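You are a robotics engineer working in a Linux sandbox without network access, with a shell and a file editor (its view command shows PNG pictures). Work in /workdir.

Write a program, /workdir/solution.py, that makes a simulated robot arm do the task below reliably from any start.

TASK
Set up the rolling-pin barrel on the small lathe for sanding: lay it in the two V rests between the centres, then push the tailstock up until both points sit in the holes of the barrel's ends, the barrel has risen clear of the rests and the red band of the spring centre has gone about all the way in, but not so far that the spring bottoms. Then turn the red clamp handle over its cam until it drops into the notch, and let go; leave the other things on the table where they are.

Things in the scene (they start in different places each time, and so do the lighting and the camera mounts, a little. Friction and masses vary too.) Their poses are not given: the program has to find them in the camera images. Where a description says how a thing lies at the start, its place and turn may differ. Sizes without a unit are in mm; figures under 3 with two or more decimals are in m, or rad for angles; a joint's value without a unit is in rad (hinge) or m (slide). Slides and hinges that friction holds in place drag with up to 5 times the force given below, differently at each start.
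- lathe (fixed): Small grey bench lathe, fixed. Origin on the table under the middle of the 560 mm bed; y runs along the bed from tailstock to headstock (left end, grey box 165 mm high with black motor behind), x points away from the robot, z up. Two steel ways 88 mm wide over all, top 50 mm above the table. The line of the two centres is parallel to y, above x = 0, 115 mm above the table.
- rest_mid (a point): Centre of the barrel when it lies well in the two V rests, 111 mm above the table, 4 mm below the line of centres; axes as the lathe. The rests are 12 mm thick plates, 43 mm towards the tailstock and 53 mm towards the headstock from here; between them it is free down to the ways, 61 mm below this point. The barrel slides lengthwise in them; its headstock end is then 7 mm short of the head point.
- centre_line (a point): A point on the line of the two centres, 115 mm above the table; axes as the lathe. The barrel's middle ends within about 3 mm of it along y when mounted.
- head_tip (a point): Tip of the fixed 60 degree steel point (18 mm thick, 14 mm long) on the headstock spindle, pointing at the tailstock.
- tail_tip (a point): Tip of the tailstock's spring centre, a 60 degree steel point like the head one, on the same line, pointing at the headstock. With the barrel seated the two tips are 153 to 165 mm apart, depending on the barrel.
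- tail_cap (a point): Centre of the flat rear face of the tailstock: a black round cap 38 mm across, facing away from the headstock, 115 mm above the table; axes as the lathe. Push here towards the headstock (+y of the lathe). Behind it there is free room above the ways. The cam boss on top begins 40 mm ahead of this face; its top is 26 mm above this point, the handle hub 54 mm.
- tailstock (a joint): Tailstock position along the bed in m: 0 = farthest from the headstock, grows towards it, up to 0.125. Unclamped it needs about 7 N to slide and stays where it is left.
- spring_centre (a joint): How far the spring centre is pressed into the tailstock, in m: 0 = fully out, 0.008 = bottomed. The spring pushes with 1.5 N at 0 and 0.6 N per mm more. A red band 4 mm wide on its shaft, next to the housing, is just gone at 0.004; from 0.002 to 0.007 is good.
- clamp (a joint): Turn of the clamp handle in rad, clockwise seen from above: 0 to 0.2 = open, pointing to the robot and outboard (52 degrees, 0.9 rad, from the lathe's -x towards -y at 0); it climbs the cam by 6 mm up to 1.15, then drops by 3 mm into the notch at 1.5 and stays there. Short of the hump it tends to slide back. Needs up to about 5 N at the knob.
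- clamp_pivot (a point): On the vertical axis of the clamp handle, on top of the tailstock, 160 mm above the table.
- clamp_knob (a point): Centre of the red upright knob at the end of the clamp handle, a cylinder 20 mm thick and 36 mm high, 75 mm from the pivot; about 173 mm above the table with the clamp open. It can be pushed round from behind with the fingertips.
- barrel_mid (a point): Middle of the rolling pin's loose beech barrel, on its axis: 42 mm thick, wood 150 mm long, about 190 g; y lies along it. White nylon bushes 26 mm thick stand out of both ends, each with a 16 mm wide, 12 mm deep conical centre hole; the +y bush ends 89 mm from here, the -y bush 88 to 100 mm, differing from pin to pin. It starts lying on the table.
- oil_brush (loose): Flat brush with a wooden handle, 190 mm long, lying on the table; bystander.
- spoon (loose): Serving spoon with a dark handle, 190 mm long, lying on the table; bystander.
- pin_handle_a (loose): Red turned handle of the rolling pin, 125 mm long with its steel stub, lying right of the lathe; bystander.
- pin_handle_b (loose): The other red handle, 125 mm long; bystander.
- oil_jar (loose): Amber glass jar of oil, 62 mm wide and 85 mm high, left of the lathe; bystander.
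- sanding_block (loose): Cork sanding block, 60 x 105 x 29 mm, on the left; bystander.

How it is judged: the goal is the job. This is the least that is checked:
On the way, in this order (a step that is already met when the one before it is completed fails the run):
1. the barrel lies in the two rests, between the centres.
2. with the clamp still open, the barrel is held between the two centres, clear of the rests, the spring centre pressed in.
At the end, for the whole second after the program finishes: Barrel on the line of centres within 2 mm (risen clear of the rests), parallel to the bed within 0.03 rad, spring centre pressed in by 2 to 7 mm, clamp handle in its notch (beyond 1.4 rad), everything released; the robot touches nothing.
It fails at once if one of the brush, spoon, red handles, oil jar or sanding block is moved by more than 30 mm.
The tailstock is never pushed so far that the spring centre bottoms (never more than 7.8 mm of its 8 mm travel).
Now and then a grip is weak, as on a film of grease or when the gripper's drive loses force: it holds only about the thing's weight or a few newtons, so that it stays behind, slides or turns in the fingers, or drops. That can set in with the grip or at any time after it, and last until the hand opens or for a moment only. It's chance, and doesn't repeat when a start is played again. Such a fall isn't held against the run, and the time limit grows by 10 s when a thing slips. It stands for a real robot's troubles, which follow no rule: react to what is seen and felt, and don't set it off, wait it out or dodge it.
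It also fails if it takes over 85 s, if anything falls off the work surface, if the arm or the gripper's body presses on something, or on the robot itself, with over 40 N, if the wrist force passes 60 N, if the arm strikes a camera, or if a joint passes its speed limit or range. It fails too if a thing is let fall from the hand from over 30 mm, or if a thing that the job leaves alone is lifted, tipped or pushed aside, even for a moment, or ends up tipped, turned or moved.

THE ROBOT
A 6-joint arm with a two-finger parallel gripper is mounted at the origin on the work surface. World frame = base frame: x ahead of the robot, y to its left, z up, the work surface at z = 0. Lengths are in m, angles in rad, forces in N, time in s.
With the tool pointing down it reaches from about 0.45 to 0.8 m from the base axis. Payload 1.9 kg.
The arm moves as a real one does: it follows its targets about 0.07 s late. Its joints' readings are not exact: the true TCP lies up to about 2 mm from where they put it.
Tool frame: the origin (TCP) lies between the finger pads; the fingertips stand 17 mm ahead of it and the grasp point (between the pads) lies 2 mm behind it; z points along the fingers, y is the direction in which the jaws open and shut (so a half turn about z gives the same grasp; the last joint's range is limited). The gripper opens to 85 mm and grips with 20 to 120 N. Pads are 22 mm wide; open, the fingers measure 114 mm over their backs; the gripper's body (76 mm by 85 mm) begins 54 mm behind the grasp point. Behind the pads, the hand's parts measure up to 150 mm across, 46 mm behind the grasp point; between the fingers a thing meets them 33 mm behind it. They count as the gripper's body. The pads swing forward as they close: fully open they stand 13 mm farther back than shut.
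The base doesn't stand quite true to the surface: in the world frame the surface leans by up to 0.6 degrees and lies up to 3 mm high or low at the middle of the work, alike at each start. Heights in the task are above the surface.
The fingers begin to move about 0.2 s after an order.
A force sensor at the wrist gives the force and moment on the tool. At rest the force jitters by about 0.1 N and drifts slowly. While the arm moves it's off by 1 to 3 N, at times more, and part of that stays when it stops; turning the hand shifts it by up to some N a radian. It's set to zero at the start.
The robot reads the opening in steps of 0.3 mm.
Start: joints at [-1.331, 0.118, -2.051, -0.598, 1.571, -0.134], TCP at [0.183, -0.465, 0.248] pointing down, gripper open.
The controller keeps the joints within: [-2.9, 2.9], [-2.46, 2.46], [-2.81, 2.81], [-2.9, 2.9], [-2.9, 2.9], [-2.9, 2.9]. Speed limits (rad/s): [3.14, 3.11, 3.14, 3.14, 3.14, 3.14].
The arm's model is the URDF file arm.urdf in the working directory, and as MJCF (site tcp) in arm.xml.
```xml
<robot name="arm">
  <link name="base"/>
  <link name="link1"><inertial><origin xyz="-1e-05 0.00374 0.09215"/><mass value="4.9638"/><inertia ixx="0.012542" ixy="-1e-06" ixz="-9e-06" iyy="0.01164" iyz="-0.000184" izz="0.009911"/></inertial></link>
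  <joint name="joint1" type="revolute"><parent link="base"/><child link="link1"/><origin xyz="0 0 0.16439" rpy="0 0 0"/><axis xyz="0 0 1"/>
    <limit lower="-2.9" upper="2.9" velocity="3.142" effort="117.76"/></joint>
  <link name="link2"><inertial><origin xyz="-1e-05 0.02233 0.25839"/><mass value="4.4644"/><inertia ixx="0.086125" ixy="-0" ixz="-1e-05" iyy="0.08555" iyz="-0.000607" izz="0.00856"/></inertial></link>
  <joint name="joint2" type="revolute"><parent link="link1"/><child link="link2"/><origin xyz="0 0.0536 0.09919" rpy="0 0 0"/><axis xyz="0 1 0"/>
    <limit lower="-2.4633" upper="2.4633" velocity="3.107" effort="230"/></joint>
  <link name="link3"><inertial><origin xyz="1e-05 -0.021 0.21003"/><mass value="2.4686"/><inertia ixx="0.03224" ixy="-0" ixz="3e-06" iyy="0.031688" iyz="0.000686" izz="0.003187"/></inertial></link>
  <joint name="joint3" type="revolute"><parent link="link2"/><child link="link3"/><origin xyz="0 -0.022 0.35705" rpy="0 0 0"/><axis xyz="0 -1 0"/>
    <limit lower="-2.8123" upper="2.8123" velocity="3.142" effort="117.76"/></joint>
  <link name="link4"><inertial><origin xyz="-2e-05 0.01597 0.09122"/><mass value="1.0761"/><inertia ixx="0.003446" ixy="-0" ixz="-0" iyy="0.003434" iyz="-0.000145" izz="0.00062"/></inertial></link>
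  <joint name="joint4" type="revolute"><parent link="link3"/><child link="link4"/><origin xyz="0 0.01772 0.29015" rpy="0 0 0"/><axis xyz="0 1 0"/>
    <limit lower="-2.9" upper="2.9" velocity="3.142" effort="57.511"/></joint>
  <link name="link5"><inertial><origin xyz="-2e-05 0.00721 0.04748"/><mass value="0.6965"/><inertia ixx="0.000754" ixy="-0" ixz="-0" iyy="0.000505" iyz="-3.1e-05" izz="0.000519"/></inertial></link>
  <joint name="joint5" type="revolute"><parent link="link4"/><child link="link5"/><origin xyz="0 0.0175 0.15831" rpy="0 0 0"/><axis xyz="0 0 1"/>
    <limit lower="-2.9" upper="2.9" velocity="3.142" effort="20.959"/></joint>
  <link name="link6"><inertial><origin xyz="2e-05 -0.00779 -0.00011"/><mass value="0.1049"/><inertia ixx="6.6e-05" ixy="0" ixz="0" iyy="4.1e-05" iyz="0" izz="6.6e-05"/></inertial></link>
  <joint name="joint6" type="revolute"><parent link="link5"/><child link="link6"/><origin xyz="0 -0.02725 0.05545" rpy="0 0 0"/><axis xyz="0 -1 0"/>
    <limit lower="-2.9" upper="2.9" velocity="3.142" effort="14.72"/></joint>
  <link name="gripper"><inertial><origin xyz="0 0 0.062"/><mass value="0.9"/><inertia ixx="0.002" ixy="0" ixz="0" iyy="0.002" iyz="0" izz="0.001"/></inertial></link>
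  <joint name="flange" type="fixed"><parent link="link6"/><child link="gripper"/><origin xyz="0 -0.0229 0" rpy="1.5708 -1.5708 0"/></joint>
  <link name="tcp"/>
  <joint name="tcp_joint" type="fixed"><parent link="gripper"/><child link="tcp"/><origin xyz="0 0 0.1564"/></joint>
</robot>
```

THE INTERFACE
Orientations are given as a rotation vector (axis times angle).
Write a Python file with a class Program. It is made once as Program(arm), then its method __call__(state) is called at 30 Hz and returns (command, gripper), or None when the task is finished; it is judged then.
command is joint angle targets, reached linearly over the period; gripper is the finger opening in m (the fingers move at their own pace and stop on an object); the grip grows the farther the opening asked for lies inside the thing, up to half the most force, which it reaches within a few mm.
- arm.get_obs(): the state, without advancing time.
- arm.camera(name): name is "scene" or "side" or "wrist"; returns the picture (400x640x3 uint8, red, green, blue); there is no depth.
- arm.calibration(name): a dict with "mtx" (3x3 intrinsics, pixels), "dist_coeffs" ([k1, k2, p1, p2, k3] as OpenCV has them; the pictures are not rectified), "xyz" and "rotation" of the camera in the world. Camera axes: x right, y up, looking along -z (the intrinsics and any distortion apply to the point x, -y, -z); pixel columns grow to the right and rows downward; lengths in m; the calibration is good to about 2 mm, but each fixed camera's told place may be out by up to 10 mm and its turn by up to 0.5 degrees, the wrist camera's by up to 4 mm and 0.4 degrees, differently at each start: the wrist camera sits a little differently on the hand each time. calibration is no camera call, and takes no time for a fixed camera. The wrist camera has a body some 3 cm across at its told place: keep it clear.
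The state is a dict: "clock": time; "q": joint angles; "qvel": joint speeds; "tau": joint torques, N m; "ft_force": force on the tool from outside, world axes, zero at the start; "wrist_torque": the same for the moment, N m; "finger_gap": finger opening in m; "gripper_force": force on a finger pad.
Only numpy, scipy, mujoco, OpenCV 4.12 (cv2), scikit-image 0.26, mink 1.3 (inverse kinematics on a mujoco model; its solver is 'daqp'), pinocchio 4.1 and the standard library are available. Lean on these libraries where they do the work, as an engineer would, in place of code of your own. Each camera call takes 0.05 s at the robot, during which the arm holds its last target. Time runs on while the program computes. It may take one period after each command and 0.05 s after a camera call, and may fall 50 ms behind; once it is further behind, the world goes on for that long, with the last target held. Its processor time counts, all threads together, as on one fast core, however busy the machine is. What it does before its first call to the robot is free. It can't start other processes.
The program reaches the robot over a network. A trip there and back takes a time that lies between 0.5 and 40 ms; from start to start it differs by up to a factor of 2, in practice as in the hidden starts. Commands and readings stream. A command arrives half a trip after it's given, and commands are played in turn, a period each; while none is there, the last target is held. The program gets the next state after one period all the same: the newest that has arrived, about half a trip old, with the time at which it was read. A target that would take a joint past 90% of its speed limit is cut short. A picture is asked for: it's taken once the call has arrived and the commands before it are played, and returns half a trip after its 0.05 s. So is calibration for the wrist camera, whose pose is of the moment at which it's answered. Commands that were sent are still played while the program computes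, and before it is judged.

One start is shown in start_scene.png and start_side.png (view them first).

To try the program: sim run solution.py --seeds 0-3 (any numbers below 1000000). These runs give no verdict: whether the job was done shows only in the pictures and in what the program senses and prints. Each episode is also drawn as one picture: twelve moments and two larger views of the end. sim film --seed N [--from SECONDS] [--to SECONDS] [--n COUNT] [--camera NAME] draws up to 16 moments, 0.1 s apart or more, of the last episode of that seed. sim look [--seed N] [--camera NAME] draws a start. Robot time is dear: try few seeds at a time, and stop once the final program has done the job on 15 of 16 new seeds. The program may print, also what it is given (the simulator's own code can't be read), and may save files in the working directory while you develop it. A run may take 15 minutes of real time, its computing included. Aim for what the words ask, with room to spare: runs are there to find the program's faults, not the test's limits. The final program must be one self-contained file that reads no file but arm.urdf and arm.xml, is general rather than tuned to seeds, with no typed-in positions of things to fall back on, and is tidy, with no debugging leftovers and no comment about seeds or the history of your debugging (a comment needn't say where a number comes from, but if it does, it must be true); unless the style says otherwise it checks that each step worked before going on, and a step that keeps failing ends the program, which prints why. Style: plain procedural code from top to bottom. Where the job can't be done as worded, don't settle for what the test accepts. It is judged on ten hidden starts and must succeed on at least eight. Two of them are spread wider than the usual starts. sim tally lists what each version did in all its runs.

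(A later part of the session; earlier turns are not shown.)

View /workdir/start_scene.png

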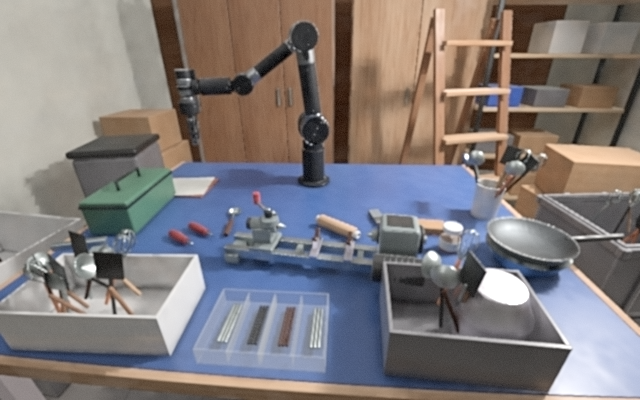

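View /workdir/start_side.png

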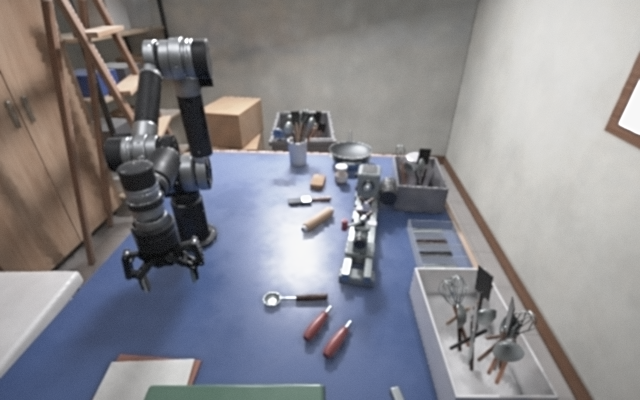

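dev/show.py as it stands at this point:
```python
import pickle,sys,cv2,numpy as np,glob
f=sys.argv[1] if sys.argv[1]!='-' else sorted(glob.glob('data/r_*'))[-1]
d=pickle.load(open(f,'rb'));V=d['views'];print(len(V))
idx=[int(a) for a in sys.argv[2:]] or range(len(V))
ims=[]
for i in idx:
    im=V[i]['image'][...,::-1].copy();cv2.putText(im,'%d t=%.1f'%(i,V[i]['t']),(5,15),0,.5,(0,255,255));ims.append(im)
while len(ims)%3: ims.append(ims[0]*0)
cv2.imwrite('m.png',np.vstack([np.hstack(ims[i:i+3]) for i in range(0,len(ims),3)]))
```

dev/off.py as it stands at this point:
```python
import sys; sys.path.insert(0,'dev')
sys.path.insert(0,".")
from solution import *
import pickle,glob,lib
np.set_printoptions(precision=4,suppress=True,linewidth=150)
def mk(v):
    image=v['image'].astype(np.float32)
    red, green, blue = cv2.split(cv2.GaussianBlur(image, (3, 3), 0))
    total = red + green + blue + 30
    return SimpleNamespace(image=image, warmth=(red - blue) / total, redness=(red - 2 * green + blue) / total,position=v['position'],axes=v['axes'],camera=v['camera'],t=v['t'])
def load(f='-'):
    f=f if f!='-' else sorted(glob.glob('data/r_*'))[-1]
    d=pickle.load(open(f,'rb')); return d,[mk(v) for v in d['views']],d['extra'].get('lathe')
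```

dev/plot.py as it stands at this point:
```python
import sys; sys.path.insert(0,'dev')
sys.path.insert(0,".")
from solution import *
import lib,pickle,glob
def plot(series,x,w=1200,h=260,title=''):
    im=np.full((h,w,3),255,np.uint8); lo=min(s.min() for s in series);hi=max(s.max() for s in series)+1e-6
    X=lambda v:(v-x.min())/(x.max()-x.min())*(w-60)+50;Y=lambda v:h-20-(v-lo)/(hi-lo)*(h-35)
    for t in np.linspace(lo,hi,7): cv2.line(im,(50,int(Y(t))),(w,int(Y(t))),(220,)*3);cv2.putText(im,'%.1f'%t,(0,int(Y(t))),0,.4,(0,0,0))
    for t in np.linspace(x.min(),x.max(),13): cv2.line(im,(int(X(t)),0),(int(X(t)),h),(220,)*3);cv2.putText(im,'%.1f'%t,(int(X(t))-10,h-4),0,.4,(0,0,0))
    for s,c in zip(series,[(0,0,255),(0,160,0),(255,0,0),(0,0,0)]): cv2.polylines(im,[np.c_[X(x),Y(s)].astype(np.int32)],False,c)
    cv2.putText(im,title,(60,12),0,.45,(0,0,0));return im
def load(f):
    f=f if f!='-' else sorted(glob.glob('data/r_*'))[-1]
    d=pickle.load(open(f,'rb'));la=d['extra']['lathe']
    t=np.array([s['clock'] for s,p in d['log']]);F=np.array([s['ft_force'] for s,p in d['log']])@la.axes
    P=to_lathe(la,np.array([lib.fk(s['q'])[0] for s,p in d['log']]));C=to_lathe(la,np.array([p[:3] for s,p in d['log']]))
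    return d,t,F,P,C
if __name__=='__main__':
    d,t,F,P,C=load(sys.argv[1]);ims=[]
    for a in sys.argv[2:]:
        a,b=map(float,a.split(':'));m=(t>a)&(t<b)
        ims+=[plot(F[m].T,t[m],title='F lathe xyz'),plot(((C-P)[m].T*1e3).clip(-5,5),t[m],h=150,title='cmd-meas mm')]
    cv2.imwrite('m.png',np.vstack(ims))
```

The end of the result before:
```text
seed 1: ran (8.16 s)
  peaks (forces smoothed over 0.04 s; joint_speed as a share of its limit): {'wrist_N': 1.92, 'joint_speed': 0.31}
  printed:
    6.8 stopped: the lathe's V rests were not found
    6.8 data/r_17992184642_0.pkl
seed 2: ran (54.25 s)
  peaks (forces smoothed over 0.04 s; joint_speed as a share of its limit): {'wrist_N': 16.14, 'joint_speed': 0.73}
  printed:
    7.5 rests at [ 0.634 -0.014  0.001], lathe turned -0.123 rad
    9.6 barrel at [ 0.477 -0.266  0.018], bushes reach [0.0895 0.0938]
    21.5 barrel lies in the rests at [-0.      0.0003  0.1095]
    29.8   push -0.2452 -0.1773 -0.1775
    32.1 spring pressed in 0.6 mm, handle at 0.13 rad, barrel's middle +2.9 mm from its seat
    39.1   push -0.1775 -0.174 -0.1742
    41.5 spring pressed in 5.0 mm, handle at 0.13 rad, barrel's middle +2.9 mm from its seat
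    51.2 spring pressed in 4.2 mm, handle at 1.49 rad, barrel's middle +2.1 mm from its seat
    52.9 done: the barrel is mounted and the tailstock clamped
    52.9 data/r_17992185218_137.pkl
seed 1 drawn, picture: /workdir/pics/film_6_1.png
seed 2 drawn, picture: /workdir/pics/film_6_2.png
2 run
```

```bash
cd /workdir; python dev/show.py data/r_17992184642_0.pkl 0 1 2; cp m.png m2.png;  python dev/show.py data/r_17992185218_137.pkl 1 6 7 8 9 10 11 12 13 14 15
```

View /workdir/m2.png

View /workdir/m.png

```text
6
16
```

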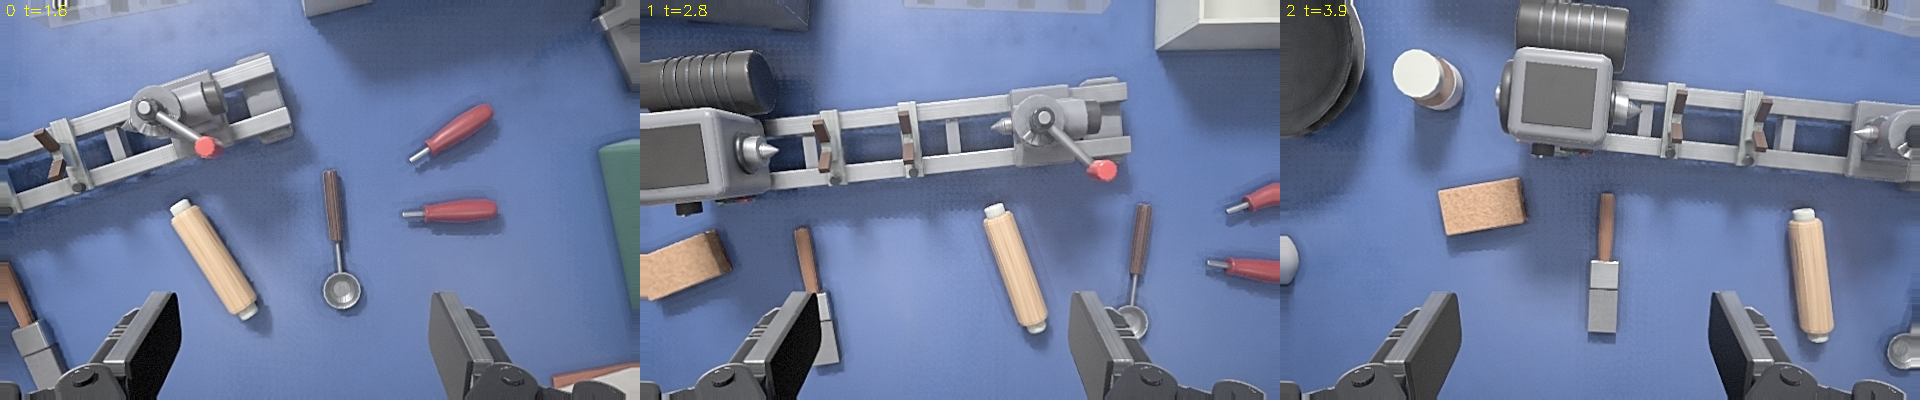

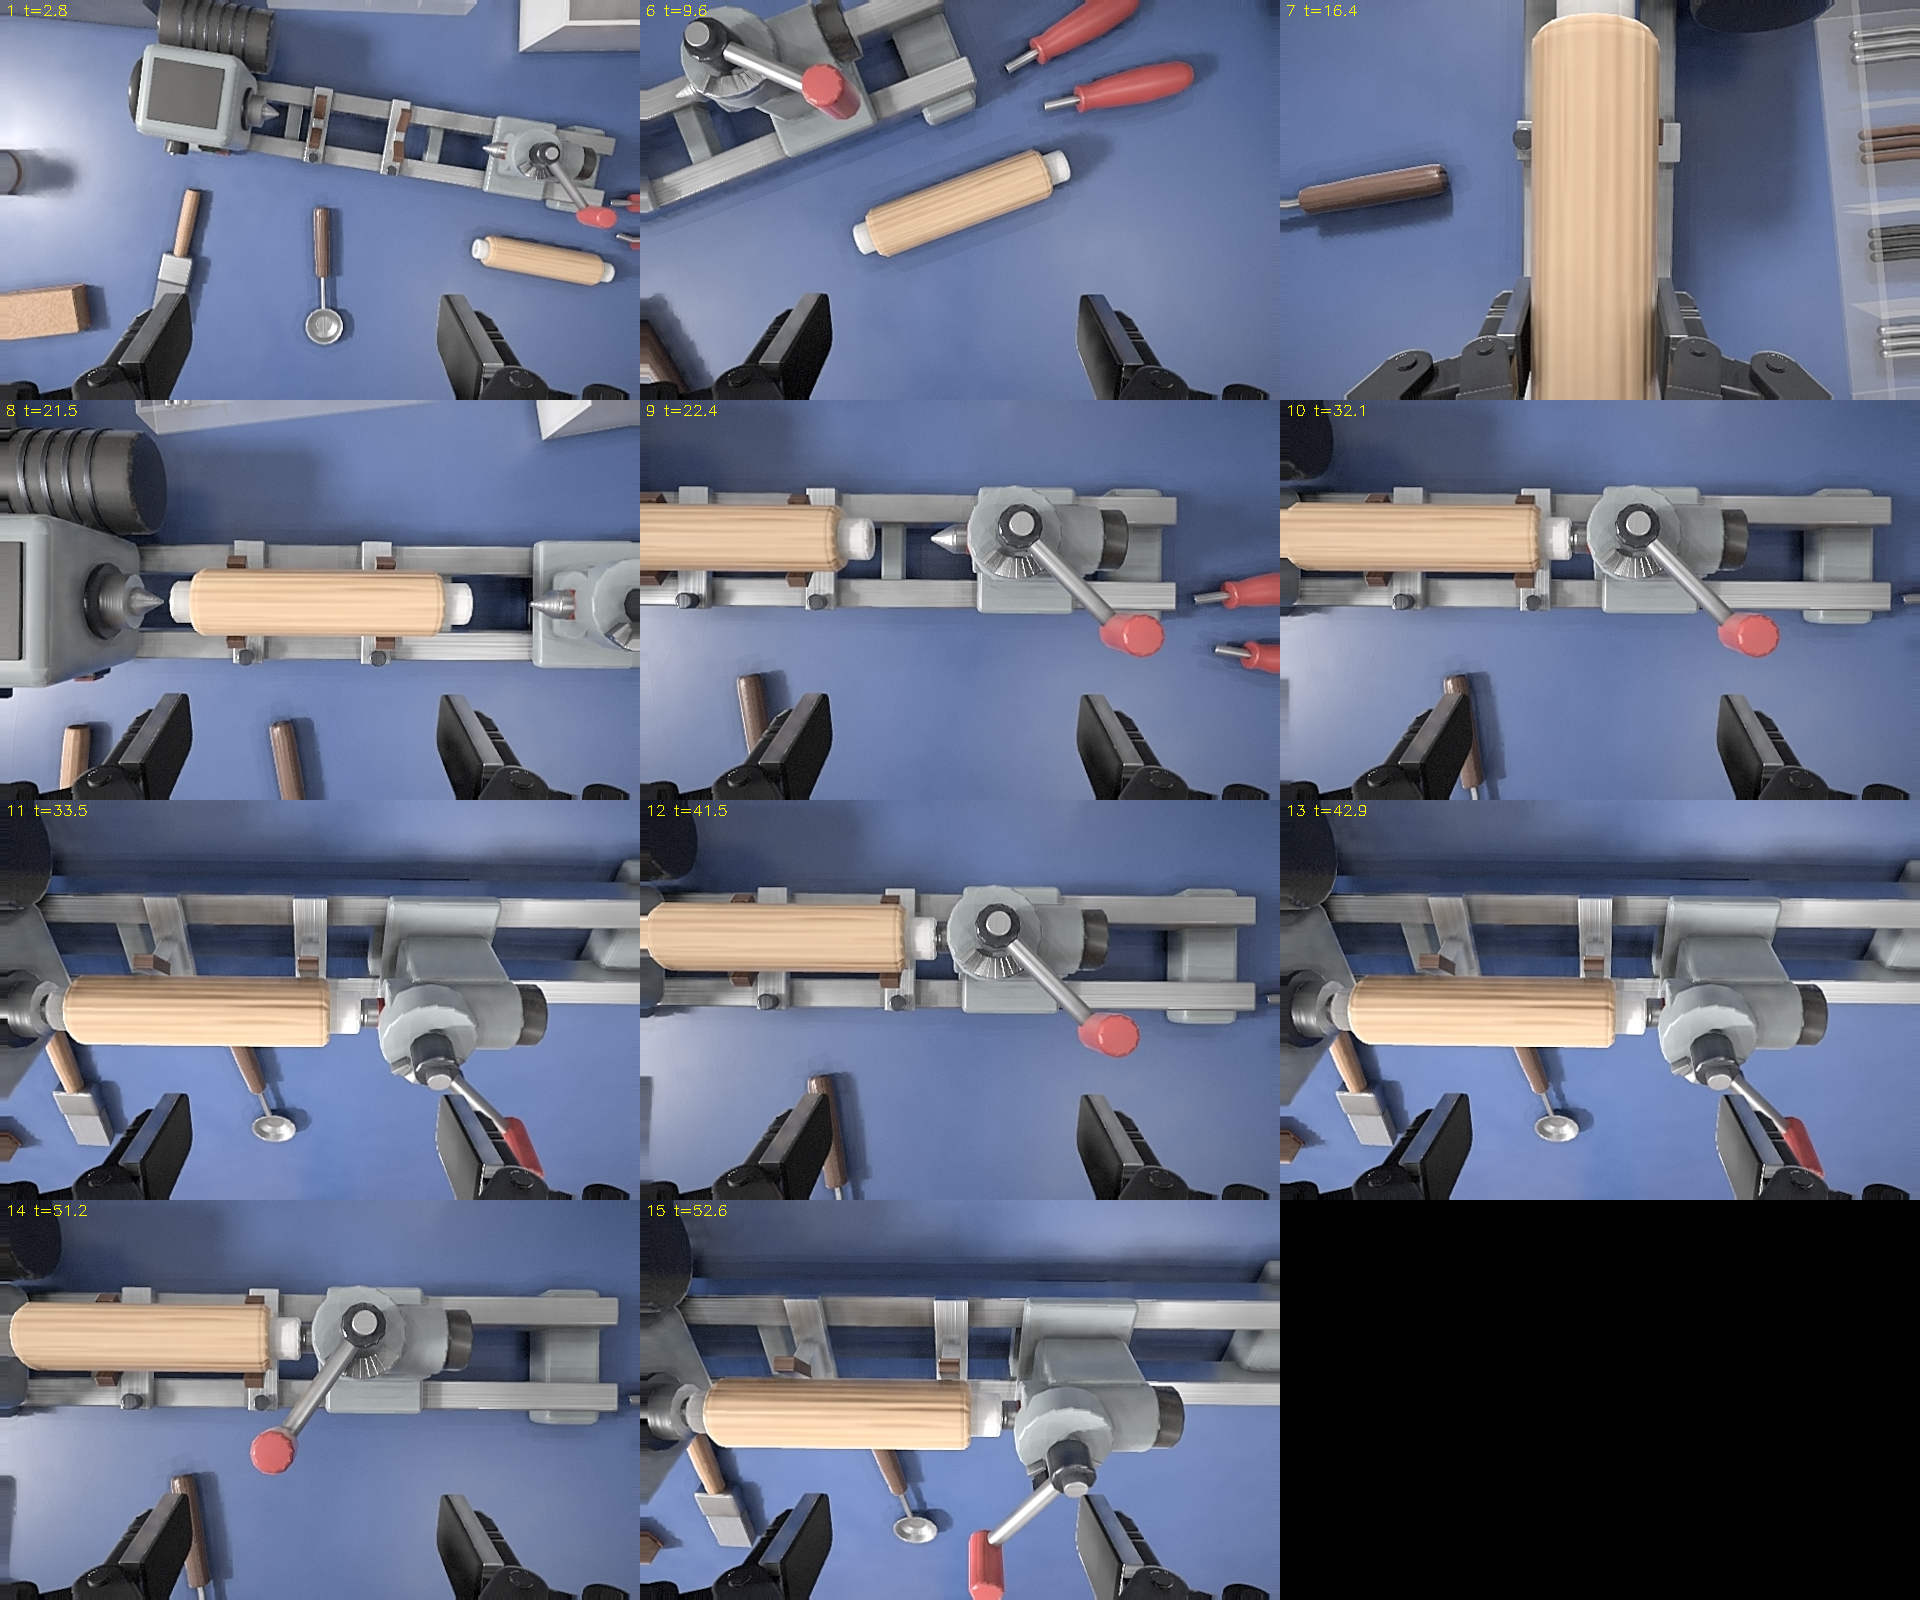

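```bash
cd /workdir; cat > dev/g4.py <<'E'
from off import *
d,V,la=load('data/r_17992184642_0.pkl')
def c(a,x,y,w=160,h=110,k=4): return cv2.resize(a[y:y+h,x:x+w],None,fx=k,fy=k,interpolation=cv2.INTER_NEAREST)
def wm(v): return cv2.applyColorMap(np.clip(128+v.warmth*1280,0,255).astype(np.uint8),cv2.COLORMAP_JET)
rows=[np.hstack([c(V[i].image[...,::-1].astype(np.uint8),x,y),c(wm(V[i]),x,y)]) for i,x,y in ((1,150,85),(2,365,70))]
d,V,la=load('data/r_17992185218_137.pkl')
def o(v):
    Y,X=np.meshgrid(np.arange(-.055,-.1,-.045/426),np.arange(.015,-.02,-.045/426))
    P=to_world(la,np.stack([X,Y,.115+np.sqrt((.009**2-X**2).clip(0))*(X>-1)],-1))
    return cv2.resize(np.stack([sample(v,v.image[...,k],P) for k in (2,1,0)],-1).astype(np.uint8),(426,330))
rows.append(np.pad(np.hstack([o(V[i]) for i in (11,13,15)]),((0,0),(0,2),(0,0))))
rows.append(np.pad(np.hstack([o(V[i]) for i in (10,12,14)]),((0,0),(0,2),(0,0))))
cv2.imwrite('m2.png',np.vstack(rows))
E
python dev/g4.py; python dev/plot.py data/r_17992185218_137.pkl 24.5:30 36:39.5 45:50
```

View /workdir/m2.png

View /workdir/m.png

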